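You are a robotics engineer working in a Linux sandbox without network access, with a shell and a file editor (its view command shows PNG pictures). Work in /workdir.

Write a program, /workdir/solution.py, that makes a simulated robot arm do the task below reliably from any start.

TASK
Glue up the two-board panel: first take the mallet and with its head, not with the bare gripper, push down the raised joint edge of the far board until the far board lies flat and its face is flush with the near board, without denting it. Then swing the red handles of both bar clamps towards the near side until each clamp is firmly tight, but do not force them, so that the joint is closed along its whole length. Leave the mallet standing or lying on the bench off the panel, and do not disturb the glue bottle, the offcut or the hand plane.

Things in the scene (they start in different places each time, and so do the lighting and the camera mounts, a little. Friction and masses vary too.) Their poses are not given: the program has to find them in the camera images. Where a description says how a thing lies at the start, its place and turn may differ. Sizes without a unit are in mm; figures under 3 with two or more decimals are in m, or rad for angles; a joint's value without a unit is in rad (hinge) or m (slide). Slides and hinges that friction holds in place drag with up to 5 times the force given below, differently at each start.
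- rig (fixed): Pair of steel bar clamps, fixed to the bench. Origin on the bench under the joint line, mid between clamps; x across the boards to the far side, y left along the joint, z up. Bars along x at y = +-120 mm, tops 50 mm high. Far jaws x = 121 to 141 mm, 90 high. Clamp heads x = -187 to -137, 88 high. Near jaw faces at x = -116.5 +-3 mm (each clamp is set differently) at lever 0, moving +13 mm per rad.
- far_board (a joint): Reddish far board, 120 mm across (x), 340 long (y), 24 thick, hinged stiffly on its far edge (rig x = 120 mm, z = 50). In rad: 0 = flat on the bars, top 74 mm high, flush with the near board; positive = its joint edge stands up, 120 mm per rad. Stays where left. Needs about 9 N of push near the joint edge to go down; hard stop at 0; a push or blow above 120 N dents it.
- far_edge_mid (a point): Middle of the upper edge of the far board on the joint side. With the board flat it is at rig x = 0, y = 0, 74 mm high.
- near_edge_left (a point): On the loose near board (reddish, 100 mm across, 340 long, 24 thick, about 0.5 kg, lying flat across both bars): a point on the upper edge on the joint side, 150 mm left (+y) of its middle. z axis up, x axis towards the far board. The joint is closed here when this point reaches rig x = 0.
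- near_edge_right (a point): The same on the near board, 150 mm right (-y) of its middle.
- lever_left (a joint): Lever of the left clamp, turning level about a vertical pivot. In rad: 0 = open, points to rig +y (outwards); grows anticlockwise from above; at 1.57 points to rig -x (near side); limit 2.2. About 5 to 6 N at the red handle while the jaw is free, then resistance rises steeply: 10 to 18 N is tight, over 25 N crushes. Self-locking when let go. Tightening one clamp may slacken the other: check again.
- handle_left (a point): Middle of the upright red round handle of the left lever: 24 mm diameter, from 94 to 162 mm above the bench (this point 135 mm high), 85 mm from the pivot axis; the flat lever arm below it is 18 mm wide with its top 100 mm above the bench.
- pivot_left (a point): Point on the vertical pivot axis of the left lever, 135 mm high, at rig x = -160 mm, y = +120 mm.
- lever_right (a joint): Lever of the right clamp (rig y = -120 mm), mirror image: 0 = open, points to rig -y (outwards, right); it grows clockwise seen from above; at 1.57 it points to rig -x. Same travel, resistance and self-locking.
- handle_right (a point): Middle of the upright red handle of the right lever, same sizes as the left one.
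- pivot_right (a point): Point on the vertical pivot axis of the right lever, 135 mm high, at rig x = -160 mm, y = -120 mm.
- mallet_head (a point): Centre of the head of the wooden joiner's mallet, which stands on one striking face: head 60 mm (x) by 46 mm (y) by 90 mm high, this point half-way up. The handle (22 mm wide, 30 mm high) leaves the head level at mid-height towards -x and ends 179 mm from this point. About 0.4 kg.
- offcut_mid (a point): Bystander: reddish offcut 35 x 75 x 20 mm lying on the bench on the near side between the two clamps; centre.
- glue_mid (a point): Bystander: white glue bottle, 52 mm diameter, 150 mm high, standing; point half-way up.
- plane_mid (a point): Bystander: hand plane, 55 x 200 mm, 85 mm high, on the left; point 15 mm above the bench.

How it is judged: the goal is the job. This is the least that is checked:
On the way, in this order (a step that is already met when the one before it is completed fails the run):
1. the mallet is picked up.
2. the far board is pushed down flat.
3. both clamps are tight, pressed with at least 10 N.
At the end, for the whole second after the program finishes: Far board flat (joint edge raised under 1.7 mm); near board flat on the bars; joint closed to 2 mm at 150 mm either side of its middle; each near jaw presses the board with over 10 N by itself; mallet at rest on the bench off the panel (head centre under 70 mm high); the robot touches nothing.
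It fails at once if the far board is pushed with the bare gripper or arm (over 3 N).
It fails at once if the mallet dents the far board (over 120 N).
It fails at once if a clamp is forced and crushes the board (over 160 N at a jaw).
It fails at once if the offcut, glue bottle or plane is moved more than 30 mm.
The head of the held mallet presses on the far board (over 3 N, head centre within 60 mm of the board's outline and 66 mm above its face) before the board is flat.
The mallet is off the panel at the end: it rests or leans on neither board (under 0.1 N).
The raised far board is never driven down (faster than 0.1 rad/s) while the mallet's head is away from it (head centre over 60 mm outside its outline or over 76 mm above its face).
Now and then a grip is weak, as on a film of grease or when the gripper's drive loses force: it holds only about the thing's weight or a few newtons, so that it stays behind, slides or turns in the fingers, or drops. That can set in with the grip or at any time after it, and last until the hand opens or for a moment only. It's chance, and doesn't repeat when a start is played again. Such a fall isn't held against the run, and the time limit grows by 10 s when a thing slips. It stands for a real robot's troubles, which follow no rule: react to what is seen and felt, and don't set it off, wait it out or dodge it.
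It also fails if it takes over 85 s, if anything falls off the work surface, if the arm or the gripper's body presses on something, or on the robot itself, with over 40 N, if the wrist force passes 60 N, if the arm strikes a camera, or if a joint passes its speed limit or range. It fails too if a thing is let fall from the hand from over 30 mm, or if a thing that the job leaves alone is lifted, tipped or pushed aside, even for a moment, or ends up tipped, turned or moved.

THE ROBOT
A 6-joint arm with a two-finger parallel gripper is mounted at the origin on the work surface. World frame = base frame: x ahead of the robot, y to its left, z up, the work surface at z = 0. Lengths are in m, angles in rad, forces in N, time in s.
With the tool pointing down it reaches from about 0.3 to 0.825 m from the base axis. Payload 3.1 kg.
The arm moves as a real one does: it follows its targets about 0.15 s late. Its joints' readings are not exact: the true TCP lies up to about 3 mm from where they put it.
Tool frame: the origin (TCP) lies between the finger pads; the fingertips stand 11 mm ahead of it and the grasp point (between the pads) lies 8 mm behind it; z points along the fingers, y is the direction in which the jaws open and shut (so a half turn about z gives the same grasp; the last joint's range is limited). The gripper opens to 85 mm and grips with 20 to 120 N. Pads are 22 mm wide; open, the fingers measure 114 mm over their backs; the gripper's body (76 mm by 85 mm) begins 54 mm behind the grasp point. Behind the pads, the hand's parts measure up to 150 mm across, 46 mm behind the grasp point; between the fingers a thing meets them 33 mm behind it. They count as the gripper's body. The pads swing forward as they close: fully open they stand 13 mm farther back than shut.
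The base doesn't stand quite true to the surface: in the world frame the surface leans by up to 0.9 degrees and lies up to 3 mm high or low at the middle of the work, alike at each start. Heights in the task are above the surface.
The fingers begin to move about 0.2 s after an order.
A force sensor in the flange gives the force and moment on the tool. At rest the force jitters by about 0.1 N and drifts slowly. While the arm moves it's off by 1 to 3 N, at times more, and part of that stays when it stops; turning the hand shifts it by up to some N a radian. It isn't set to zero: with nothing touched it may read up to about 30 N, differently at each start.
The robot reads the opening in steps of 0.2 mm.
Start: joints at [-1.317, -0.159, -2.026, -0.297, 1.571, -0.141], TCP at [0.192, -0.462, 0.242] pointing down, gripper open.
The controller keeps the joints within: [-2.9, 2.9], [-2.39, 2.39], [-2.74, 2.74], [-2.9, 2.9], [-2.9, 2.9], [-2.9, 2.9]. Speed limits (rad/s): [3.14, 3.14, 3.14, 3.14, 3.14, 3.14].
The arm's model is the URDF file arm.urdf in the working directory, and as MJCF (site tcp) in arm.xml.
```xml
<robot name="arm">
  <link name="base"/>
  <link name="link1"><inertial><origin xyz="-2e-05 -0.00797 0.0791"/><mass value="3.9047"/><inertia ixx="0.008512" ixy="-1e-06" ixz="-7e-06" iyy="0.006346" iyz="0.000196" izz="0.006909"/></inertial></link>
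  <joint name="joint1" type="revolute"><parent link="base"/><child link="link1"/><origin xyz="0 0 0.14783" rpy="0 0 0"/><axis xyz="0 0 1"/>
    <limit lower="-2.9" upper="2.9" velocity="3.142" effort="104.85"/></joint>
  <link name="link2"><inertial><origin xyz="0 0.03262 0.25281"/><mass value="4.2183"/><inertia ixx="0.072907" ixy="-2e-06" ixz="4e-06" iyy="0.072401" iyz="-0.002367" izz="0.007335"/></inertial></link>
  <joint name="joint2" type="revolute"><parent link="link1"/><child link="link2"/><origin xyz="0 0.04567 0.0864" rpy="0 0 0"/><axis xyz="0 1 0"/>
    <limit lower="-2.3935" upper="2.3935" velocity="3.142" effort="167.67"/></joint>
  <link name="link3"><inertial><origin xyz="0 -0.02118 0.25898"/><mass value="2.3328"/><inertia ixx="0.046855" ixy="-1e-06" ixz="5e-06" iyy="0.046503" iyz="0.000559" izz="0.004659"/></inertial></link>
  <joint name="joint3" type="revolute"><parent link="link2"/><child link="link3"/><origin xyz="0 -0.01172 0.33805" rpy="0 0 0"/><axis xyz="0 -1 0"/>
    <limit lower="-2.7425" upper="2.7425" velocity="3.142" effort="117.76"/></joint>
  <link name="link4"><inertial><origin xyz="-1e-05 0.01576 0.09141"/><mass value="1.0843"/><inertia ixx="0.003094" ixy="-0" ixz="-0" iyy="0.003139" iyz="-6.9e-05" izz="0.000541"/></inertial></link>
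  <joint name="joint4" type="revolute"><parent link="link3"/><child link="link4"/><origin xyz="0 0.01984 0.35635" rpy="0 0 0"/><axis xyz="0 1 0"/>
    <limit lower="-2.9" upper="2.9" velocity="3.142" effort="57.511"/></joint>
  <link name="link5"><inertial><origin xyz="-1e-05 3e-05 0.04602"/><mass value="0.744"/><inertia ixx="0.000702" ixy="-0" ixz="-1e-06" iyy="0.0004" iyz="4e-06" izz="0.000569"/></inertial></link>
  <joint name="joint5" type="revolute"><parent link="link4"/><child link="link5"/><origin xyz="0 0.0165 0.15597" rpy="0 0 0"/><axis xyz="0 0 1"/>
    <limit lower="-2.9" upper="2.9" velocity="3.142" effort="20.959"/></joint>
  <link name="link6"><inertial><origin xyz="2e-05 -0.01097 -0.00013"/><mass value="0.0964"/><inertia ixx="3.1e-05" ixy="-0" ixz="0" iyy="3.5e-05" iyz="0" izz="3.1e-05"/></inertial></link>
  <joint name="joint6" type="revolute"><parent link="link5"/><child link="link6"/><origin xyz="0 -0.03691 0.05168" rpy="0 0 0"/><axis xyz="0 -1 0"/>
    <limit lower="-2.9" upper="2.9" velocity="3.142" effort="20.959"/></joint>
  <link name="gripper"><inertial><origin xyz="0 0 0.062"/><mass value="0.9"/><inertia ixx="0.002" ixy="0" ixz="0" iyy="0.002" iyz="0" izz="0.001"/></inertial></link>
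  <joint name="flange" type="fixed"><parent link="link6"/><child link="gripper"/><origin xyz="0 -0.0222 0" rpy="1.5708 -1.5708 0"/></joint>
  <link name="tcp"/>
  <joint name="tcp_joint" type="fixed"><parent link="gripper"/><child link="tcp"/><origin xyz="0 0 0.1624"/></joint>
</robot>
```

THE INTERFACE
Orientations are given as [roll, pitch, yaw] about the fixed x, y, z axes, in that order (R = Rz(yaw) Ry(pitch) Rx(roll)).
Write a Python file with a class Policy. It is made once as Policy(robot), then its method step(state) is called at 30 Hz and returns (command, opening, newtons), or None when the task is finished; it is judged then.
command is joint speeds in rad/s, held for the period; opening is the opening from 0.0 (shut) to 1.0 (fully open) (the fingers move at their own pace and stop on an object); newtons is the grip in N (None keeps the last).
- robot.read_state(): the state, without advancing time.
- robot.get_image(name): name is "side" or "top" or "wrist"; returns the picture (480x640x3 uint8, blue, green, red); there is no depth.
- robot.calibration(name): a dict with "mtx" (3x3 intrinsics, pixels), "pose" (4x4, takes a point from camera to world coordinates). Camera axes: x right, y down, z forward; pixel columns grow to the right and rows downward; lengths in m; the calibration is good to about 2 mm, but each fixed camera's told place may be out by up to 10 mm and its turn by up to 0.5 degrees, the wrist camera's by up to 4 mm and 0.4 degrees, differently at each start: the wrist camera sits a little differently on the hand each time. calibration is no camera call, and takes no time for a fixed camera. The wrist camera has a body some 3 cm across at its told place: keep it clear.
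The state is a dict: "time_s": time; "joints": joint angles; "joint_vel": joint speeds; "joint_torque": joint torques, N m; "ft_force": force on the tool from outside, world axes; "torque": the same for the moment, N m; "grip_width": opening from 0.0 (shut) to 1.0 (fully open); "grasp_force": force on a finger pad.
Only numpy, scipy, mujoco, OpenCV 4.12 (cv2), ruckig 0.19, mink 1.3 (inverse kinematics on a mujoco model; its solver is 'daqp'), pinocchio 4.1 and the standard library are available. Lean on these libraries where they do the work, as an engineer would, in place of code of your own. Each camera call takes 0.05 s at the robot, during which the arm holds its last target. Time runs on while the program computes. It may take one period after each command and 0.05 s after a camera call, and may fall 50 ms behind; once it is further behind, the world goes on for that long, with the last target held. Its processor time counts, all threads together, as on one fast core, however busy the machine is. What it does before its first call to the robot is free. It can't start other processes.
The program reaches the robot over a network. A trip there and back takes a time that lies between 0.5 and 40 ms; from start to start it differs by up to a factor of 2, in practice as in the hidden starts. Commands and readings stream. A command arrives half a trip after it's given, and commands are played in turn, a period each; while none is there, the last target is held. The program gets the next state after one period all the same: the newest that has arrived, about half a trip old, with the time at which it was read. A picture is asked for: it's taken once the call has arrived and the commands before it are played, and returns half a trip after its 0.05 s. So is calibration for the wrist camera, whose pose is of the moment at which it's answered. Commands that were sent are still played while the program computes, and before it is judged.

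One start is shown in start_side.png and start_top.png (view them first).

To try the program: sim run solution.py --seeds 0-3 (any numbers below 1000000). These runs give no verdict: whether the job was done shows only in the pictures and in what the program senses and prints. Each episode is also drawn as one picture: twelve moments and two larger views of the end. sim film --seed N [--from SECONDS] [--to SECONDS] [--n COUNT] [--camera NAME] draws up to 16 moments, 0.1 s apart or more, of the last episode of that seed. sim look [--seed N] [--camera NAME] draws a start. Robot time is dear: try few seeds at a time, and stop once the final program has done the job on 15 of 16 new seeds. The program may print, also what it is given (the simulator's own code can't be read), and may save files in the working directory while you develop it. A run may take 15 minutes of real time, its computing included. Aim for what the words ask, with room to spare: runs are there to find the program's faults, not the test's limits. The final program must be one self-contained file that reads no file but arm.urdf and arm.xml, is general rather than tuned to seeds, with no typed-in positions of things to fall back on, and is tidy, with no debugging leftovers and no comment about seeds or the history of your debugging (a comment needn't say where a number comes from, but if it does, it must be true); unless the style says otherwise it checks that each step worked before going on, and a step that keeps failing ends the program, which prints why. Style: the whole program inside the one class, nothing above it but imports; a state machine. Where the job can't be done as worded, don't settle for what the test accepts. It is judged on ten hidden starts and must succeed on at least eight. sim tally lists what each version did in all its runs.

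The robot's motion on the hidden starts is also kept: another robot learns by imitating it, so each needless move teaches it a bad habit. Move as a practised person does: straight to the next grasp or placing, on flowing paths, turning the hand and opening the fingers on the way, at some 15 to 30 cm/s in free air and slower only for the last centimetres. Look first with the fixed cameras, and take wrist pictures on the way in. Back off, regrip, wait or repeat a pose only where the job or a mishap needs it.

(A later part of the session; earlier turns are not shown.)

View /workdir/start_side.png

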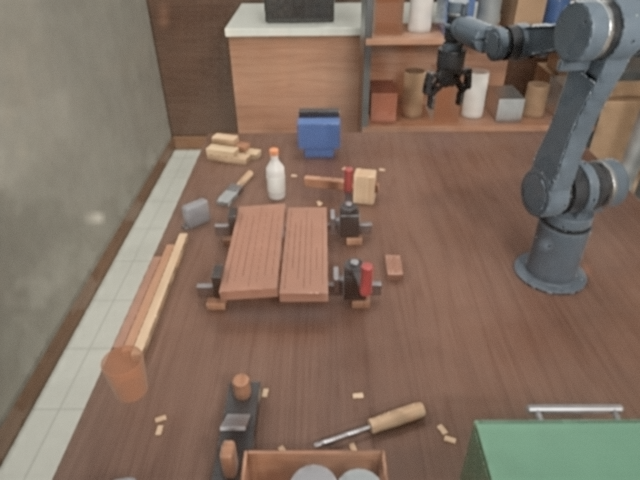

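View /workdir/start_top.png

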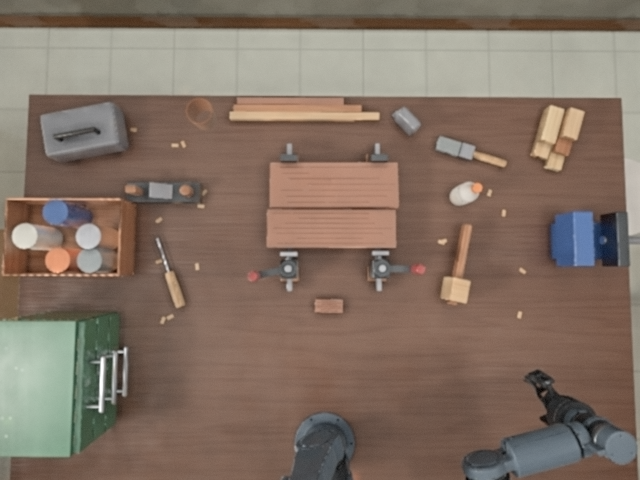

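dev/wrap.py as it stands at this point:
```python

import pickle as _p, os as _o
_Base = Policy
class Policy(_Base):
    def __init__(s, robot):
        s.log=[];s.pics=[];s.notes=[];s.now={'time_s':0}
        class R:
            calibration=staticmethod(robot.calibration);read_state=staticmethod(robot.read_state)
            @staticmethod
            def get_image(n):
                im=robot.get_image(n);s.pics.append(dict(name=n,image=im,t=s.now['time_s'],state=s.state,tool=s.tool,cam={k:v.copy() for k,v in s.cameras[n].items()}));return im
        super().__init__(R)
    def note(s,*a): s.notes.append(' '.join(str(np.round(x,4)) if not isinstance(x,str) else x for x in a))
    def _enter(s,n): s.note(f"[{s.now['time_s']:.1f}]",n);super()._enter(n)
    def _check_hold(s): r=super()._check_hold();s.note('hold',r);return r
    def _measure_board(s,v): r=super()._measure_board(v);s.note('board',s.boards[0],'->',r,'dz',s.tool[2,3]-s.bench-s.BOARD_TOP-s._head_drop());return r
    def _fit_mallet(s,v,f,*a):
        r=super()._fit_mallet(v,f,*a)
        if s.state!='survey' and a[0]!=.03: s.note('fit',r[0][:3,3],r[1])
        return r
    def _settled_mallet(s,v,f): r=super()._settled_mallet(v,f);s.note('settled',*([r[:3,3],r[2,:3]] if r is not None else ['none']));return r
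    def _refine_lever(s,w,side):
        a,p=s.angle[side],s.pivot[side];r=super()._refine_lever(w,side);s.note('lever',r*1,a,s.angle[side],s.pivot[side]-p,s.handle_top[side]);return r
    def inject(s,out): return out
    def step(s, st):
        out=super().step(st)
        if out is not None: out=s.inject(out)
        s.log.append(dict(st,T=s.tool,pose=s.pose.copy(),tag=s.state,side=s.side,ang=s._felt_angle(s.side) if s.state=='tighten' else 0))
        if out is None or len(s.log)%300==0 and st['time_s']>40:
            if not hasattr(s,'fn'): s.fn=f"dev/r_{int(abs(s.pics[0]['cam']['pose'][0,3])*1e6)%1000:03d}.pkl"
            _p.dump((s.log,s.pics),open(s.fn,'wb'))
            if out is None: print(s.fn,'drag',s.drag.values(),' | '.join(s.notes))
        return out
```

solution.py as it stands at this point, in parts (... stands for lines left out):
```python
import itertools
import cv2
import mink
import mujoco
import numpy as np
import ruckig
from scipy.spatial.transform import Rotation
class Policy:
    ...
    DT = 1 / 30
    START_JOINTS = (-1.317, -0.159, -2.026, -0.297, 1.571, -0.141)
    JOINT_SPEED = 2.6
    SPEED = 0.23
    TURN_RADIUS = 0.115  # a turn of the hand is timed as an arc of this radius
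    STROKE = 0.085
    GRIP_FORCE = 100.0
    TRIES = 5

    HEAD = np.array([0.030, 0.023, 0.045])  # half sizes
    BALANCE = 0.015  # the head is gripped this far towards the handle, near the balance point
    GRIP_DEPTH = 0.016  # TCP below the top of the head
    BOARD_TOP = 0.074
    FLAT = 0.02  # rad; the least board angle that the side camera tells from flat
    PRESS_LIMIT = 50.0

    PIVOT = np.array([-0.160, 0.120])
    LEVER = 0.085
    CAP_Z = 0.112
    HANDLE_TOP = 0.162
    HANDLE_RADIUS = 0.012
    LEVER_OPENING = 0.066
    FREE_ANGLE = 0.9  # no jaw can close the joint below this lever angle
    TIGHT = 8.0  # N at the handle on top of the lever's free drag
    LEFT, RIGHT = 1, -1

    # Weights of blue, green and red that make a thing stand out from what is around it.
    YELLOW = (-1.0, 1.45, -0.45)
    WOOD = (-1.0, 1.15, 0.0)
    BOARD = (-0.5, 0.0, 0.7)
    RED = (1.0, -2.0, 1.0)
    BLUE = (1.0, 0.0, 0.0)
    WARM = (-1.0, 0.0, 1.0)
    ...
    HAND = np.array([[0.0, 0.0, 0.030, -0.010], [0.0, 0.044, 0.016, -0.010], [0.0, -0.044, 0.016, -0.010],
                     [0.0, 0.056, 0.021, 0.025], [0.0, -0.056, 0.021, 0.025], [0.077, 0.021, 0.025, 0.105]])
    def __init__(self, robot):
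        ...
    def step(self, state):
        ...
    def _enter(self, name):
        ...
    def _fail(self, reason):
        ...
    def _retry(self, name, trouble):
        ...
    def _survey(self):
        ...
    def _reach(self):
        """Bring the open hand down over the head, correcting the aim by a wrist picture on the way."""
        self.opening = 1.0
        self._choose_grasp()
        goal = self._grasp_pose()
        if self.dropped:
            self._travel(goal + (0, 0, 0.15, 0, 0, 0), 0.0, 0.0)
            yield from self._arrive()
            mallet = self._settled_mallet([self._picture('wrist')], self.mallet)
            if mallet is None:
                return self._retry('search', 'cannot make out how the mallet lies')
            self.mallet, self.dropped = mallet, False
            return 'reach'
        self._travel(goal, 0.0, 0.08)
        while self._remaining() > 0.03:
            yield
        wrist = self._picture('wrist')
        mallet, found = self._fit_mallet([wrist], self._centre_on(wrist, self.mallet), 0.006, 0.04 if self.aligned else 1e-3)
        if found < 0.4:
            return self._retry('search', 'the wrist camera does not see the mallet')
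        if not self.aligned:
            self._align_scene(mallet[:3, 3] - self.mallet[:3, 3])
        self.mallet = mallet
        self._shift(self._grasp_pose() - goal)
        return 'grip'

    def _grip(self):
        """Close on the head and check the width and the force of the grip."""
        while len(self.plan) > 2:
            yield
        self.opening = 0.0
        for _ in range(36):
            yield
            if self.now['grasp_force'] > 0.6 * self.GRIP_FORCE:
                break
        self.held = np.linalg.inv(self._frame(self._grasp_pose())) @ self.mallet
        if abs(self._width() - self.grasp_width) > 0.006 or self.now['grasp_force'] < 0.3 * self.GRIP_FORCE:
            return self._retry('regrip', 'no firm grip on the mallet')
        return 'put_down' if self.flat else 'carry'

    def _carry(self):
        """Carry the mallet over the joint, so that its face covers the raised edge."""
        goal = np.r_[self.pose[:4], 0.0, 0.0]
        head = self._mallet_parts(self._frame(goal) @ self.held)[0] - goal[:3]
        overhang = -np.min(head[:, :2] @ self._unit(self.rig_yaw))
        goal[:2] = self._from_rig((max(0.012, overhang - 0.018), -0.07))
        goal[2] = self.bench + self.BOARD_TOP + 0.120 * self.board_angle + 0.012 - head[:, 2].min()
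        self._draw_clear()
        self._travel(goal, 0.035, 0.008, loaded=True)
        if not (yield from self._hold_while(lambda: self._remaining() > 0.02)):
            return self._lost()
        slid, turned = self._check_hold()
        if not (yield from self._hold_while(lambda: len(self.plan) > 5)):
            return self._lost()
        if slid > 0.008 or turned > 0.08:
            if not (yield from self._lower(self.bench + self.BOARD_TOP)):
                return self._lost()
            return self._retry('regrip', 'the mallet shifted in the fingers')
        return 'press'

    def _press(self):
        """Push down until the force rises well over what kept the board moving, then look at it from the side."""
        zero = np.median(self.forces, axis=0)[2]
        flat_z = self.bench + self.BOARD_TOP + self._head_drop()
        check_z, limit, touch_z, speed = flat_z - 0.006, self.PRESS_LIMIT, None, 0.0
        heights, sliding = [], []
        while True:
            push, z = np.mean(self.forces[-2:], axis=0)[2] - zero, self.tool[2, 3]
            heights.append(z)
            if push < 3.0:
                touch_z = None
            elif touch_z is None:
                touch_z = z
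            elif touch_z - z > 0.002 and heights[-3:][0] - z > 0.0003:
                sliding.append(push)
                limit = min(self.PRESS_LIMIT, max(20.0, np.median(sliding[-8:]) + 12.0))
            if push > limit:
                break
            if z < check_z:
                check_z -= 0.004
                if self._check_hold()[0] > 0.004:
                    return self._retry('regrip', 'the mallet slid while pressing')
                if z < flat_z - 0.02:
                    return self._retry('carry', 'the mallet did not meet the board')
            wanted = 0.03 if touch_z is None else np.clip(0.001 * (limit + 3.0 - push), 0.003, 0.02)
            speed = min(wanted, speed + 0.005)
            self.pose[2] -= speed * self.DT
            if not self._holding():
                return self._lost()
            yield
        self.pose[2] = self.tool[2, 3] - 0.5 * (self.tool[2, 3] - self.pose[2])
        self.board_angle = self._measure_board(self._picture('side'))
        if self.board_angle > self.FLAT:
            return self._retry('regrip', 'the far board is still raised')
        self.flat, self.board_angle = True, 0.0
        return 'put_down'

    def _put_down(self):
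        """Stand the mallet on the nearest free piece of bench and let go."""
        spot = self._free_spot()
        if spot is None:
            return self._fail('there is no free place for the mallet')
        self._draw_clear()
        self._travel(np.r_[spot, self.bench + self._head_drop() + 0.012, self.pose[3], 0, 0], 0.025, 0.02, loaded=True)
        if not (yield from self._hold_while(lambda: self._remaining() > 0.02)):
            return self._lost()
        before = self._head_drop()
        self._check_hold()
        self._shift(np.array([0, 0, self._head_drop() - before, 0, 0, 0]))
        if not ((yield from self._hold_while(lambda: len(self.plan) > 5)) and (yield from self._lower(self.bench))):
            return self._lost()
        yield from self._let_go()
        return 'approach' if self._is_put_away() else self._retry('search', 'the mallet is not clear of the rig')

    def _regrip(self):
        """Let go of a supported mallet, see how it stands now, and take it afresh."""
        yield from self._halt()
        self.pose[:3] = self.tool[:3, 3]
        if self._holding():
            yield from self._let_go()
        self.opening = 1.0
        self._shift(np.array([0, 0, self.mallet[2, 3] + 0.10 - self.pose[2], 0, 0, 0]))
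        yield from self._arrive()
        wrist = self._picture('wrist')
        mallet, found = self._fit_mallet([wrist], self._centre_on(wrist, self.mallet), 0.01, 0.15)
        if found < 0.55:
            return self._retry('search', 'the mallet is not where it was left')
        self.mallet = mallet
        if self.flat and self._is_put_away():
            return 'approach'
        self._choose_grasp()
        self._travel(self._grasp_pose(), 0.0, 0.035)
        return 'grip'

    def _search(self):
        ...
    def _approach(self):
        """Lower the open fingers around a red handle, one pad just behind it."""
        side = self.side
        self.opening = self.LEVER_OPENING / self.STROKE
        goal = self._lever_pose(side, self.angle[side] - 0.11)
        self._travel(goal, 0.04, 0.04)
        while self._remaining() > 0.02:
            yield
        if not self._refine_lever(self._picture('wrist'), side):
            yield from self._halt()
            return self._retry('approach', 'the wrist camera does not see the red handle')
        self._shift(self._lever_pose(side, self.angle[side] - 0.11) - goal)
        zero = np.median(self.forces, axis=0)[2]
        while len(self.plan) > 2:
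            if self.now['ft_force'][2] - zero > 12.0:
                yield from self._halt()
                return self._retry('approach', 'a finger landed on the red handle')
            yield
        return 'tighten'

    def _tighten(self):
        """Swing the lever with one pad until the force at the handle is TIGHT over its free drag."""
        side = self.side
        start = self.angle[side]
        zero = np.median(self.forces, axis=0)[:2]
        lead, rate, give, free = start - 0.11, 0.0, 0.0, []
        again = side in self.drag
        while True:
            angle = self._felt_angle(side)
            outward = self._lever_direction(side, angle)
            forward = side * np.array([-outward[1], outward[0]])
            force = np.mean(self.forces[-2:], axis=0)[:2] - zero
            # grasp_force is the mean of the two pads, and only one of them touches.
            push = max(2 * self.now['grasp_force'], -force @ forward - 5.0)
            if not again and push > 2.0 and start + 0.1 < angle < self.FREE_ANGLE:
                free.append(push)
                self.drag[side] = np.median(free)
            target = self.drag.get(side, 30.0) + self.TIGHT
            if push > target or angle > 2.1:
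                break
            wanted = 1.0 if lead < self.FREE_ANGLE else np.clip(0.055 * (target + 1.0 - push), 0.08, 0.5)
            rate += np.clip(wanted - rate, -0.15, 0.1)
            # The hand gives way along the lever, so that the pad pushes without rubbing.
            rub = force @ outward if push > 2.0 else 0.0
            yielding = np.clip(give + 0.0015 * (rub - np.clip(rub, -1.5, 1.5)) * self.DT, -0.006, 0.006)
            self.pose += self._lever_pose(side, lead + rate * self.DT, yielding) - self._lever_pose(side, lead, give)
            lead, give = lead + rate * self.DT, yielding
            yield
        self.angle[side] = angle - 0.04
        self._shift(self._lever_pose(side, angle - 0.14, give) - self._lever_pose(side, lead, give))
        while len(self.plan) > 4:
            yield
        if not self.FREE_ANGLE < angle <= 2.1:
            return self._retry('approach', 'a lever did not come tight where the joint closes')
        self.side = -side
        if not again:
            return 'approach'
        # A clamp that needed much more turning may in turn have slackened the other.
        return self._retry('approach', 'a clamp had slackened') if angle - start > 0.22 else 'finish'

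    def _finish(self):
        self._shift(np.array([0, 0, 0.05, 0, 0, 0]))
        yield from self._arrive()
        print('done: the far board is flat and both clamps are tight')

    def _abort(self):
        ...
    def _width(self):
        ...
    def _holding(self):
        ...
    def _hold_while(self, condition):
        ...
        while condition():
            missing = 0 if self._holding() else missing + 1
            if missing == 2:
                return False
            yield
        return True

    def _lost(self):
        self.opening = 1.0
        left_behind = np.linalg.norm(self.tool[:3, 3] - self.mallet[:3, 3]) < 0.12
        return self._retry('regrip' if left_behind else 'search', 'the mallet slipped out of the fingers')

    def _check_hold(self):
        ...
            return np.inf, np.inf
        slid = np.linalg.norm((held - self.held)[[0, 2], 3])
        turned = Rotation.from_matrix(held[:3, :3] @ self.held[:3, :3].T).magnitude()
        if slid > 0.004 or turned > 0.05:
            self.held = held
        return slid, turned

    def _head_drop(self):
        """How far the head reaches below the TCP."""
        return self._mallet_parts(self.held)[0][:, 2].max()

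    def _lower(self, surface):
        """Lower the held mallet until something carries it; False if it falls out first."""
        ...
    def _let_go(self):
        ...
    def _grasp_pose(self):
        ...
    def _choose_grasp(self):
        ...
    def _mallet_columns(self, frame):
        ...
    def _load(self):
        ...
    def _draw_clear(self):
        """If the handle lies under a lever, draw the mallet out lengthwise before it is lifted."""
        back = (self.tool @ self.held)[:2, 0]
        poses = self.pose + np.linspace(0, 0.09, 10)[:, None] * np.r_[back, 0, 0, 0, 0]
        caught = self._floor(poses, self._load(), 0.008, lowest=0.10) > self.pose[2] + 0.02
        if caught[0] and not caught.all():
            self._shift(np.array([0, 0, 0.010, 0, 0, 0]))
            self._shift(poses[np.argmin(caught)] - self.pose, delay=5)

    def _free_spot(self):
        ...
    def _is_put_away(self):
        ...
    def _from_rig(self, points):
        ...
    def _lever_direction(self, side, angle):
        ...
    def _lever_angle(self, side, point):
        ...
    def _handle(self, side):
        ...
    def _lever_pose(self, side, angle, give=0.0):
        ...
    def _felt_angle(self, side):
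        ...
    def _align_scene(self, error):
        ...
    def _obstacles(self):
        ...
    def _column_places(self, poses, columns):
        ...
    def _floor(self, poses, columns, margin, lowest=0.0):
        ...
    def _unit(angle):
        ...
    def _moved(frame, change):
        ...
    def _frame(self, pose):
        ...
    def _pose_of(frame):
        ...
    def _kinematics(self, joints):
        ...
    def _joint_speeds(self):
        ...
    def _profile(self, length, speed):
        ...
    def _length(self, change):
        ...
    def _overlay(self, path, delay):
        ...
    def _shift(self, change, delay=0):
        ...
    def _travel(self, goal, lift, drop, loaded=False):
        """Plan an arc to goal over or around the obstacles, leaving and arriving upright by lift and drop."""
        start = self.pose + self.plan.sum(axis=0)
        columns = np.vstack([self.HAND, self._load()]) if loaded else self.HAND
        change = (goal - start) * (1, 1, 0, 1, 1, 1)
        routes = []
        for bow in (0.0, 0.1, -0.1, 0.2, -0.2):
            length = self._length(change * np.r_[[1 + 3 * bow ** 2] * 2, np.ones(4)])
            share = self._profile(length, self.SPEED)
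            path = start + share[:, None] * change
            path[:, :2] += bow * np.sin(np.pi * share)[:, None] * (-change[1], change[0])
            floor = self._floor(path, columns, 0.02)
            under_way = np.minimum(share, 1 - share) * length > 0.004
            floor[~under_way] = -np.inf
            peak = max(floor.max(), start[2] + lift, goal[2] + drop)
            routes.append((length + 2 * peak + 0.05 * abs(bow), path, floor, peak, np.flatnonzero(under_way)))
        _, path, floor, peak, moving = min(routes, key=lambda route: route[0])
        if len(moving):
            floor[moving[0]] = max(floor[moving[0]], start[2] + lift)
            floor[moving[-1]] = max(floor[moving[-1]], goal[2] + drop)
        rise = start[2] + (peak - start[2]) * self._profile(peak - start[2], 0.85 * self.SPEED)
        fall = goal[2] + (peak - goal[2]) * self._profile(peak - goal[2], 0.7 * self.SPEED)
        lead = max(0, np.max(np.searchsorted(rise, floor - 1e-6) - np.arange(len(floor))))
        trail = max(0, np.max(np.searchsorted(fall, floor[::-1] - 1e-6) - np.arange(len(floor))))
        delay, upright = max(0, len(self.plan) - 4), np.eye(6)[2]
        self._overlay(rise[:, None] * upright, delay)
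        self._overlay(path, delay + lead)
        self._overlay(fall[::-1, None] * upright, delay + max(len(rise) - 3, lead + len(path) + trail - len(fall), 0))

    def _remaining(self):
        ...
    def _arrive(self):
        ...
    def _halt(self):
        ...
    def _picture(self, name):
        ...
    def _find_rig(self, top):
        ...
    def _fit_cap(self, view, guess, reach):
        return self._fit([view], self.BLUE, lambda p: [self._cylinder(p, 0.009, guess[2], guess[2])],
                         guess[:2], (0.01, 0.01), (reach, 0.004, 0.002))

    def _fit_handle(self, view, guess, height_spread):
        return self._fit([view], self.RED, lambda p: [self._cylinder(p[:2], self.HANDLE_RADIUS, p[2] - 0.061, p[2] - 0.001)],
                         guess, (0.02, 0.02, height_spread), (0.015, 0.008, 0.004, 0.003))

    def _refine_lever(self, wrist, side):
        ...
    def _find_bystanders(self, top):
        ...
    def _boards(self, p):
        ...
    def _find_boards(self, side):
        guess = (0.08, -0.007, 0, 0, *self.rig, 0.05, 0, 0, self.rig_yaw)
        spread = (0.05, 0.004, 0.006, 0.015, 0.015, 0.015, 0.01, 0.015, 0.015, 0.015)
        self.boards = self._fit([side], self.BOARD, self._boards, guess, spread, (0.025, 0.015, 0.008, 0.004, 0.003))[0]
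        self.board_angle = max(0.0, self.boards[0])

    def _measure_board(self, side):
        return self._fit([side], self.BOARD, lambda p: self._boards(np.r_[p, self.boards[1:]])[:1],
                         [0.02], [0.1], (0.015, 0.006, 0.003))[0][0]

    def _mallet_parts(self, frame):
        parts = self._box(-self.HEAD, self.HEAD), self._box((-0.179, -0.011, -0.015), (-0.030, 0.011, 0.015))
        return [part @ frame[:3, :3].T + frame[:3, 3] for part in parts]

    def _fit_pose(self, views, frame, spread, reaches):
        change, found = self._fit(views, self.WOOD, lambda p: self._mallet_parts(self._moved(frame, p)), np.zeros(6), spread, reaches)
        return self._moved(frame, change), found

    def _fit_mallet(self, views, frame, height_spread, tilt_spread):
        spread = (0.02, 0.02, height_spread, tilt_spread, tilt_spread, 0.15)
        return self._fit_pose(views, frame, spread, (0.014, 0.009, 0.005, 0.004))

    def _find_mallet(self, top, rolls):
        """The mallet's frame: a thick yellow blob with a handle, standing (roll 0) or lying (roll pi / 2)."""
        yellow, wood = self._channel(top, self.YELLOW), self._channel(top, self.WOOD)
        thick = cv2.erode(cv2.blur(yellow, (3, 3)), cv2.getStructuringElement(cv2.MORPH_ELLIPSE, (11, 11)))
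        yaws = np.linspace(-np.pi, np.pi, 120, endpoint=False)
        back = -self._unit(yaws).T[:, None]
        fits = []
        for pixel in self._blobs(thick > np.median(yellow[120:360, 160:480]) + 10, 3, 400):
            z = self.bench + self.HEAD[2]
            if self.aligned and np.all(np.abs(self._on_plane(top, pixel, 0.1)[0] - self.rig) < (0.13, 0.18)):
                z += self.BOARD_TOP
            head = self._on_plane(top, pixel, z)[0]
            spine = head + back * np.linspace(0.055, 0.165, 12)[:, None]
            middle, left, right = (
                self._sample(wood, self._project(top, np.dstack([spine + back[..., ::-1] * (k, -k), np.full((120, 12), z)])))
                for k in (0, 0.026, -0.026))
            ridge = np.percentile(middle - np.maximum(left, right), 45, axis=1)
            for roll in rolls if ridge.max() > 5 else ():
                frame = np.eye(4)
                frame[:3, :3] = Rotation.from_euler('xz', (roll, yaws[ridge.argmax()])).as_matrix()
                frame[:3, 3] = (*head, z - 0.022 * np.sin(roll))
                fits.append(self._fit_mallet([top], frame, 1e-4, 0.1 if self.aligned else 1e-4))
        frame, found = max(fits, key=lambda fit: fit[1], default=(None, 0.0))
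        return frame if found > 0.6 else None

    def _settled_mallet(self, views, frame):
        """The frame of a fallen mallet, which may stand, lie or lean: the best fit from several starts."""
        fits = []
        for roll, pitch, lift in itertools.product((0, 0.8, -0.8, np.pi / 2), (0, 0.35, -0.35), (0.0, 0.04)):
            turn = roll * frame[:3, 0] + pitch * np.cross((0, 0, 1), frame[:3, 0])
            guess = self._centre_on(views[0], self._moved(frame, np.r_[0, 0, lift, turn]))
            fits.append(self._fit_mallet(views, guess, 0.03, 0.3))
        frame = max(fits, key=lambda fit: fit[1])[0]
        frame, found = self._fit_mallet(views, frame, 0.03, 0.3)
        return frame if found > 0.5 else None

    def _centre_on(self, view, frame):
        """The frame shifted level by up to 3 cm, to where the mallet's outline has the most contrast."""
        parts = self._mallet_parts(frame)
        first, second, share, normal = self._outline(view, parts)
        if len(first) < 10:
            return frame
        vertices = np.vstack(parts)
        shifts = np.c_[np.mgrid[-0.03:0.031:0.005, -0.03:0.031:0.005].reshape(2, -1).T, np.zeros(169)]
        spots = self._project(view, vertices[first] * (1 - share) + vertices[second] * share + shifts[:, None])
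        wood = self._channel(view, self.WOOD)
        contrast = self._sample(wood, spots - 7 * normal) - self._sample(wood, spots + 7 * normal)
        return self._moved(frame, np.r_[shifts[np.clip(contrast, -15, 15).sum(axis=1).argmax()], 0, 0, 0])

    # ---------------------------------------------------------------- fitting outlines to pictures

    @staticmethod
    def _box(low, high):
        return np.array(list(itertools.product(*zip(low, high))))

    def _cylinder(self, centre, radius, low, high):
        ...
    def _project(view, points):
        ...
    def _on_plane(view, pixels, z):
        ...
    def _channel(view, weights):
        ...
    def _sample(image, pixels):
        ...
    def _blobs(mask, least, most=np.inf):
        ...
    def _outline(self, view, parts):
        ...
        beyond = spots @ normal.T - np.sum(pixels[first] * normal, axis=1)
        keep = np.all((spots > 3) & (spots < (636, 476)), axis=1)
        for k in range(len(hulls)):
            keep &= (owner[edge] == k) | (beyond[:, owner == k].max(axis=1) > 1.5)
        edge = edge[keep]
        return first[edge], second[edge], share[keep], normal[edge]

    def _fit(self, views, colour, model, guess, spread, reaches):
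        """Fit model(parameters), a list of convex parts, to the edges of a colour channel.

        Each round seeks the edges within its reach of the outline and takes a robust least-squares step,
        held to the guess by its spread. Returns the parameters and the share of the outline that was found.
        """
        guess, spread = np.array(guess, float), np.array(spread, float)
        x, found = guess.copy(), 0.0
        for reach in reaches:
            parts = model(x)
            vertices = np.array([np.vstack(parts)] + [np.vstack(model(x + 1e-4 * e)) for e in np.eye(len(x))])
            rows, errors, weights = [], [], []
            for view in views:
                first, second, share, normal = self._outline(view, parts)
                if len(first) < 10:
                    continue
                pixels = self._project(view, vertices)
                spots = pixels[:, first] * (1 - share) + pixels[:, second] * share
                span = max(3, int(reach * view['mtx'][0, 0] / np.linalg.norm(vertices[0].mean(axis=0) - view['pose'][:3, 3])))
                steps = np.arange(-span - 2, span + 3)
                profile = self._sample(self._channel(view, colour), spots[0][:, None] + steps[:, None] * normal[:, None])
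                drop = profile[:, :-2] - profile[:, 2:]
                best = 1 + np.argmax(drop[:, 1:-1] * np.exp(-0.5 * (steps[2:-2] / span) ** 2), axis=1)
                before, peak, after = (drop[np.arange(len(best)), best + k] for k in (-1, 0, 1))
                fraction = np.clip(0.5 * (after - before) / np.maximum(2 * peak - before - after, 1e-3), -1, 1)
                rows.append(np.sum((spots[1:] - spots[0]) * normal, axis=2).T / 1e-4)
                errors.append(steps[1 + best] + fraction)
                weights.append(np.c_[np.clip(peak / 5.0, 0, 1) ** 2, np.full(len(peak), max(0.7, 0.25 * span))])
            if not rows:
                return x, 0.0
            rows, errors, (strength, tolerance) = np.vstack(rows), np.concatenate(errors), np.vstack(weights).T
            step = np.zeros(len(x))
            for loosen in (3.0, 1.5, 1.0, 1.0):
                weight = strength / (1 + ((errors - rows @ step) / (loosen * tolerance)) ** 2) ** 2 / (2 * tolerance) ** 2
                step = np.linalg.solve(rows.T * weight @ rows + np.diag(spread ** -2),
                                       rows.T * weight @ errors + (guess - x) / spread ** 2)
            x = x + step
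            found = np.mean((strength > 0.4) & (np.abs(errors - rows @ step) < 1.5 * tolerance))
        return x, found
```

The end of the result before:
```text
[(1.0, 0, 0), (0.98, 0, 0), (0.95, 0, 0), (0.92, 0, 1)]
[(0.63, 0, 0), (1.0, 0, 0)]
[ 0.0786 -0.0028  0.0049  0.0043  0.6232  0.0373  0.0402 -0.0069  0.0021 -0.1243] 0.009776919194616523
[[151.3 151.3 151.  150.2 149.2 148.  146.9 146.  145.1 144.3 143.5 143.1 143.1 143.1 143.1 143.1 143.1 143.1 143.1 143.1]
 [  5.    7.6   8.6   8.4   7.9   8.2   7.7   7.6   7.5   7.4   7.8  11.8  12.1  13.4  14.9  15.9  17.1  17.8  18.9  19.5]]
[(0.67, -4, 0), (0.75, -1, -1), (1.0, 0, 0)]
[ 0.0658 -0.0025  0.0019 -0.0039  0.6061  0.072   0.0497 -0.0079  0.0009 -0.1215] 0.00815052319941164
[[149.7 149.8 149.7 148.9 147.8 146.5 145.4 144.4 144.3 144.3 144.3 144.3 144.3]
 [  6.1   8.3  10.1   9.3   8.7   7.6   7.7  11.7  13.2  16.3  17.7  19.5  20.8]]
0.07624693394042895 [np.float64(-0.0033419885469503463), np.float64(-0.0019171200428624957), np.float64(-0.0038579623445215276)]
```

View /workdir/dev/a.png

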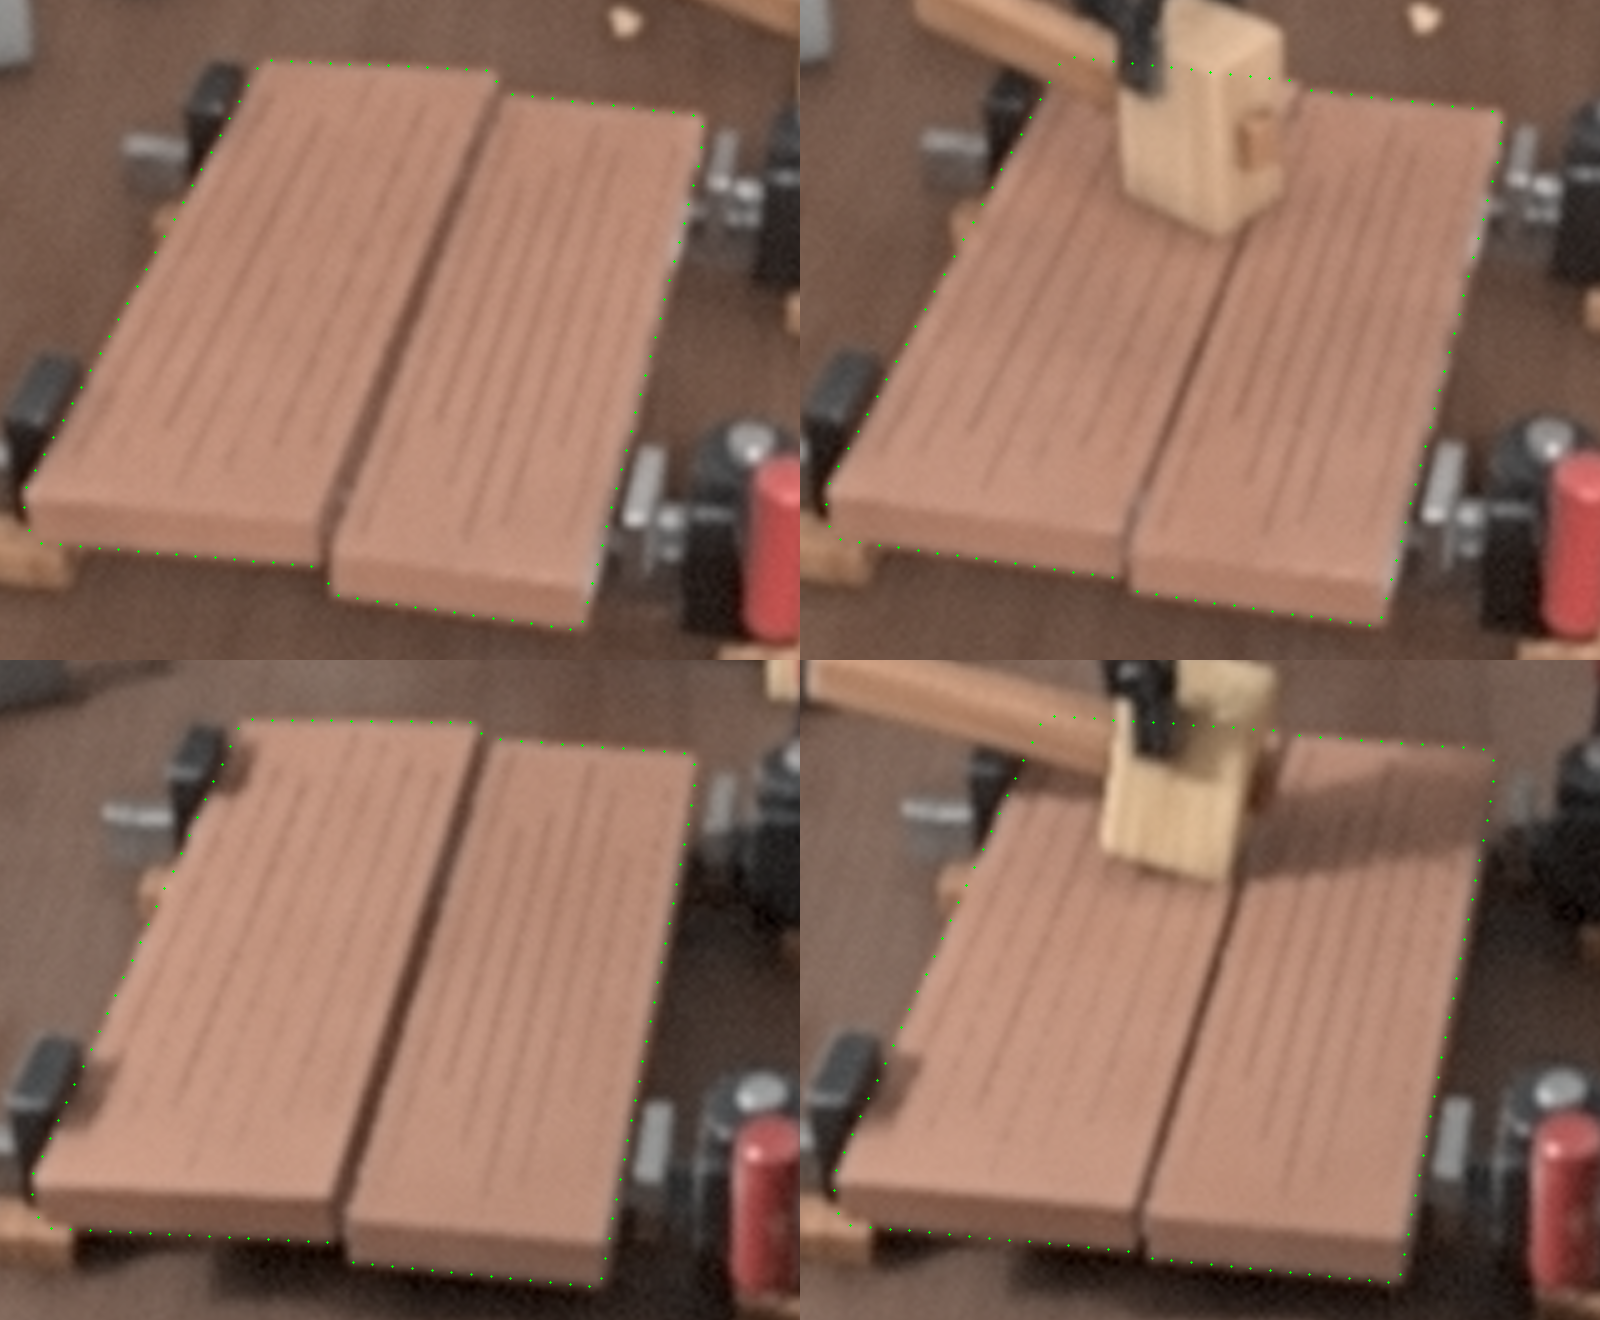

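```bash
cd /workdir; cat > dev/ed.py <<'E'
def edit(*pairs):
    s=open('/workdir/solution.py').read()
    for a,b in pairs:
        if isinstance(a,tuple):
            i=s.index(a[0]);j=s.index(a[1],i);s=s[:i]+b+s[j:]
        else:
            assert s.count(a)>=1,a
            s=s.replace(a,b)
    open('/workdir/solution.py','w').write(s)
E
python3 - <<'E'
import sys;sys.path.insert(0,'dev')
from ed import edit
edit(
("FLAT = 0.02  #","FLAT = 0.025  #"),
("    FREE_ANGLE = 0.9 ","    RUN_UP = 0.19  # rad that the pad comes down behind the handle\n    FREE_ANGLE = 0.9 "),
("- 0.11)","- self.RUN_UP)"),("start - 0.11,","start - self.RUN_UP,"),
("angle - 0.04\n","angle - 0.05\n"),("angle - 0.14, give","angle - 0.17, give"),
("while len(self.plan) > 4:\n            yield\n        if not self.FREE","while len(self.plan) > 8:\n            yield\n        if not self.FREE"),
("""        self._travel(goal, 0.04, 0.04)
        while self._remaining() > 0.02:""","""        self._travel(goal, 0.035, 0.045)
        while self._remaining() > 0.008:"""),
("""        return 'put_down' if self.flat else 'carry'
""","""        self.grain = self._grain()
        return 'put_down' if self.flat else 'carry'
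"""),
(("    def _carry(self):","    def _press(self):"),'''    def _carry(self):
        """Carry the mallet over the far board, its face just reaching the joint and dipping towards it."""
        goal = np.r_[self.pose[:4], -0.025 * self._unit(self.rig_yaw + np.pi / 2)]
        head = self._mallet_parts(self._frame(goal) @ self.held)[0] - goal[:3]
        overhang = -np.min(head[:, :2] @ self._unit(self.rig_yaw))
        goal[:2] = self._from_rig((overhang - 0.004, -0.06))
        goal[2] = self.bench + self.BOARD_TOP + 0.120 * self.board_angle + 0.010 - head[:, 2].min()
        outcome = yield from self._deliver(goal, 0.035, 0.008)
        if outcome == 'held':
            return 'press'
        if outcome == 'shifted' and (yield from self._lower(self.bench + self.BOARD_TOP)):
            return self._retry('regrip', 'the mallet shifted in the fingers')
        return self._lost()

'''),
("max(20.0, np.median(sliding[-8:]) + 12.0)","max(28.0, np.median(sliding[-8:]) + 14.0)"),
("if self._check_hold()[0] > 0.004:","if self._has_shifted():"),
("0.001 * (limit + 3.0 - push), 0.003, 0.02)","0.0012 * (limit + 3.0 - push), 0.004, 0.022)"),
(("        self._draw_clear()\n        self._travel(np.r_[spot","    def _regrip(self):"),'''        goal = np.r_[spot, self.bench + self._head_drop() + 0.008, self.pose[3], 0, 0]
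        outcome = yield from self._deliver(goal, 0.025, 0.02)
        if outcome == 'lost' or not (yield from self._lower(self.bench)):
            return self._lost()
        if outcome == 'shifted' or abs(self.tool[2, 3] - self._head_drop() - self.bench) > 0.01:
            return self._retry('regrip', 'the mallet may not stand as planned')
        yield from self._let_go()
        return 'approach'

'''),
("""        wrist = self._picture('wrist')
        mallet, found = self._fit_mallet([wrist], self._centre_on(wrist, self.mallet), 0.01, 0.15)
        if found < 0.55:
""","""        mallet = self._settled_mallet(self._picture('wrist'))
        if mallet is None:
"""),
("self._settled_mallet([self._picture('wrist')], self.mallet)","self._settled_mallet(self._picture('wrist'))"),
("self._fit_mallet([wrist],","self._fit_mallet(wrist,"),("self._fit_mallet([top],","self._fit_mallet(top,"),
(("    def _lost(self):","    def _head_drop"),'''    def _deliver(self, goal, lift, drop):
        """Carry the mallet to goal; it ends up 'held', 'shifted' (the hand then stops higher) or 'lost'."""
        self._draw_clear()
        self._travel(goal, lift, drop, loaded=True)
        if not (yield from self._hold_while(lambda: self._remaining() > 0.02)):
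            return 'lost'
        shifted = self._has_shifted()
        if shifted:
            self._shift(0.02 * self.UP)
        if not (yield from self._hold_while(lambda: len(self.plan) > 5)):
            return 'lost'
        return 'shifted' if shifted else 'held'

    def _lost(self):
        self.opening = 1.0
        left_behind = np.linalg.norm(self.tool[:3, 3] - self.mallet[:3, 3]) < 0.12
        return self._retry('regrip' if left_behind else 'search', 'the mallet slipped out of the fingers')

    def _grain(self):
        """The fine pattern of a wrist picture, with the lighting taken out."""
        green = self.robot.get_image('wrist')[..., 1].astype(np.float32) + 10.0
        return np.log(cv2.GaussianBlur(green, (0, 0), 1.2) / cv2.blur(green, (21, 21)))

    def _has_shifted(self):
        """Whether the top or the side of the head has moved in the wrist picture since it was gripped."""
        grain = self._grain()
        spots = np.array([(0.012, 0.0, -self.GRIP_DEPTH), (0.015, 0.0, 0.012)])
        for u, v in self._project(self.cameras['wrist'], spots).astype(int):
            match = cv2.matchTemplate(grain[v - 70:v + 70, u - 36:u + 36], self.grain[v - 35:v + 35, u - 30:u + 30], cv2.TM_CCOEFF_NORMED)
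            if match[29:42].max() < max(0.25, match.max() - 0.12):
                return True
        return False

'''),
("self._shift(np.array([0, 0, self.mallet[2, 3] + 0.10 - self.pose[2], 0, 0, 0]))","self._shift((self.mallet[2, 3] + 0.11 - self.pose[2]) * self.UP)"),
("np.array([0, 0, 0.05, 0, 0, 0])","0.05 * self.UP"),("np.array([0, 0, 0.010, 0, 0, 0])","0.01 * self.UP"),("goal + (0, 0, 0.15, 0, 0, 0)","goal + 0.12 * self.UP"),
("    TRIES = 5\n","    TRIES = 5\n    UP = np.eye(6)[2]\n"),
("delay, upright = max(0, len(self.plan) - 4), np.eye(6)[2]","delay = max(0, len(self.plan) - 6)"),("* upright","* self.UP"),
("peak = max(floor.max(), start[2] + lift, goal[2] + drop)","peak = max(start[2], goal[2], 0.012 + max(floor.max(), lift and start[2] + lift, drop and goal[2] + drop))"),
(("    def _fit_pose(","    def _find_mallet"),'''    def _fit_mallet(self, view, frame, height_spread, tilt_spread):
        spread = (0.02, 0.02, height_spread, tilt_spread, tilt_spread, 0.15)
        change, found = self._fit(view, self.WOOD, lambda p: self._mallet_parts(self._moved(frame, p)),
                                  np.zeros(6), spread, (0.014, 0.009, 0.005, 0.004))
        return self._moved(frame, change), found

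'''),
(("    def _settled_mallet(","    def _centre_on"),'''    def _settled_mallet(self, wrist):
        """The frame of a mallet that may stand, lie or lean near its last known one: the best of several fits."""
        along, across = self.mallet[:3, 0], np.cross((0, 0, 1), self.mallet[:3, 0])
        fits = []
        for roll, pitch, lift in itertools.product((0, 0.6, -0.6, np.pi / 2), (0, 0.3, -0.3), (0.0, 0.03)):
            guess = self._moved(self.mallet, np.r_[0, 0, lift, roll * along + pitch * across])
            fits.append(self._fit_mallet(wrist, self._centre_on(wrist, guess), 0.03, 0.3))
        frame, found = self._fit_mallet(wrist, max(fits, key=lambda fit: fit[1])[0], 0.03, 0.3)
        return frame if found > 0.5 else None

'''),
("self._fit([view],","self._fit(view,"),("self._fit([side],","self._fit(side,"),("def _fit(self, views,","def _fit(self, view,"),
(("            vertices = np.array([np.vstack(parts)] +","            step = np.zeros(len(x))"),'''            first, second, share, normal = self._outline(view, parts)
            if len(first) < 10:
                return x, 0.0
            vertices = np.array([np.vstack(parts)] + [np.vstack(model(x + 1e-4 * e)) for e in np.eye(len(x))])
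            pixels = self._project(view, vertices)
            spots = pixels[:, first] * (1 - share) + pixels[:, second] * share
            distance = np.linalg.norm(vertices[0].mean(axis=0) - view['pose'][:3, 3])
            span = max(3, int(reach * view['mtx'][0, 0] / distance))
            steps = np.arange(-span - 2, span + 3)
            profile = self._sample(self._channel(view, colour), spots[0][:, None] + steps[:, None] * normal[:, None])
            drop = profile[:, :-2] - profile[:, 2:]
            best = 1 + np.argmax(drop[:, 1:-1] * np.exp(-0.5 * (steps[2:-2] / span) ** 2), axis=1)
            before, peak, after = (drop[np.arange(len(best)), best + k] for k in (-1, 0, 1))
            errors = steps[1 + best] + np.clip(0.5 * (after - before) / np.maximum(2 * peak - before - after, 1e-3), -1, 1)
            rows = np.sum((spots[1:] - spots[0]) * normal, axis=2).T / 1e-4
            strength, tolerance = np.clip(peak / 5.0, 0, 1) ** 2, max(0.7, 0.25 * span)
'''),
)
w=open('dev/wrap.py').read()
w=w.replace("def _check_hold(s): r=super()._check_hold();s.note('hold',r);return r","def _has_shifted(s): r=super()._has_shifted();s.note('shift',r*1);return r")
w=w.replace("_settled_mallet(s,v,f): r=super()._settled_mallet(v,f)","_settled_mallet(s,v): r=super()._settled_mallet(v)")
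w=w.replace("        if out is None or len","        if out is None:\n            s.robot.get_image('side');s.robot.get_image('top')\n        if out is None or len").replace("s.drag.values()","np.round(list(s.drag.values()),1)")
open('dev/wrap.py','w').write(w)
E
python3 dev/off.py | head -8; cat solution.py dev/wrap.py > dev/t.py; sim run dev/t.py --seeds 0,3,8,9
```

```text
0 reach 0.11 mal [ 0.417 -0.247  0.045] ang [np.float64(0.25), np.float64(0.25)] bottle [array([ 0.805, -0.409]), array([ 0.716, -0.394])] board 0.08 goal -0.6 0.046 69
    carry 65 0.19 put 62 0.206 0.007 0.019 0.300174951840367
1 reach 0.048 mal [ 0.515 -0.355  0.045] ang [np.float64(0.24), np.float64(0.06)] bottle [array([ 0.65 , -0.396])] board 0.077 goal 1.49 0.046 73
    carry 70 0.189 put 72 0.205 0.007 0.02 0.2980899575103792
2 reach 0.046 mal [ 0.4   -0.256  0.045] ang [np.float64(0.1), np.float64(0.01)] bottle [array([ 0.693, -0.395])] board 0.066 goal -0.21 0.046 67
    carry 68 0.188 put 61 0.204 0.006 0.016 0.2951134169481004
3 reach 0.041 mal [ 0.449 -0.378  0.045] ang [np.float64(0.11), np.float64(0.19)] bottle [array([ 1.037, -0.523]), array([ 0.637, -0.345])] board 0.064 goal -1.19 0.046 63
    carry 80 0.241 put 81 0.241 0.008 0.019 0.2991722825629903
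seed 0: ran (25.25 s)
  peaks (forces smoothed over 0.04 s; joint_speed as a share of its limit): {'wrist_N': 26.68, 'joint_speed': 0.61}
  printed:
    done: the far board is flat and both clamps are tight
    dev/r_066.pkl drag [6.6 6.9] [0.0] survey | [0.0] reach | fit [ 0.4074 -0.2445  0.0425] 0.6935 | [1.6] grip | [2.9] carry | shift 0 | [5.0] press | board 0.0786 -> 0.009 dz -0.002 | [6.4] put_down | shift 0 | [9.2] approach | lever 1 0.245 0.228 [ 0.0004 -0.0071] 0.1549 | [11.2] tighten | [13.8] approach | lever 1 0.25 0.2648 [-0.0002 -0.0029] 0.1575 | [16.5] tighten | [19.4] approach | lever 1 1.3477 1.2688 [-0.0007 -0.0005] 0.1531 | [21.7] tighten | [23.0] finish
seed 3: ran (25.96 s)
  peaks (forces smoothed over 0.04 s; joint_speed as a share of its limit): {'wrist_N': 26.47, 'joint_speed': 0.61}
  printed:
    done: the far board is flat and both clamps are tight
    dev/r_187.pkl drag [6.7 6.9] [0.0] survey | [0.0] reach | fit [ 0.4461 -0.3639  0.0441] 0.7642 | [1.4] grip | [2.7] carry | shift 0 | [5.3] press | board 0.0646 -> 0.0029 dz -0.0012 | [6.7] put_down | shift 0 | [10.0] approach | lever 1 0.1932 0.1829 [-0.0013 -0.0076] 0.1548 | [12.3] tighten | [14.7] approach | lever 1 0.1109 0.1219 [ 0.0003 -0.0086] 0.1579 | [17.4] tighten | [20.1] approach | lever 1 1.1866 1.1474 [ 0.0009 -0.0015] 0.1533 | [22.4] tighten | [23.8] finish
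seed 8: ran (27.19 s)
  peaks (forces smoothed over 0.04 s; joint_speed as a share of its limit): {'wrist_N': 25.42, 'joint_speed': 0.6}
  printed:
    done: the far board is flat and both clamps are tight
    dev/r_600.pkl drag [6.7 6.9] [0.0] survey | [0.0] reach | fit [ 0.3939 -0.4014  0.043 ] 1.0 | [1.6] grip | [2.9] carry | shift 0 | [5.8] press | board 0.0736 -> -0.0016 dz -0.0024 | [7.2] put_down | shift 0 | [11.0] approach | lever 1 0.1098 0.0866 [-0.0014 -0.0024] 0.1568 | [12.7] tighten | [15.8] approach | lever 1 0.0339 0.041 [-0.0013 -0.0019] 0.1566 | [18.4] tighten | [21.3] approach | lever 1 1.4409 1.4447 [-0.0016 -0.0009] 0.156 | [23.6] tighten | [25.0] finish
seed 9: ran (25.38 s)
  peaks (forces smoothed over 0.04 s; joint_speed as a share of its limit): {'wrist_N': 25.91, 'joint_speed': 0.62}
  printed:
    done: the far board is flat and both clamps are tight
    dev/r_654.pkl drag [7.2 6.5] [0.0] survey | [0.0] reach | fit [ 0.3287 -0.2581  0.0411] 0.8652 | [1.3] grip | [2.6] carry | shift 0 | [5.1] press | board 0.0807 -> -0.0016 dz -0.0014 | [6.5] put_down | shift 0 | [9.8] approach | lever 1 0.1325 0.1146 [ 0.001 -0.002] 0.157 | [12.1] tighten | [14.3] approach | lever 1 0.1801 0.1776 [-0.002  -0.0034] 0.1563 | [17.0] tighten | [19.4] approach | lever 1 1.1794 1.15 [ 0.001  -0.0036] 0.1556 | [21.8] tighten | [23.2] finish
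seed 0 drawn, picture: /workdir/pics/film_19_0.png
seed 3 drawn, picture: /workdir/pics/film_19_3.png
seed 8 drawn, picture: /workdir/pics/film_19_8.png
seed 9 drawn, picture: /workdir/pics/film_19_9.png
4 run
```

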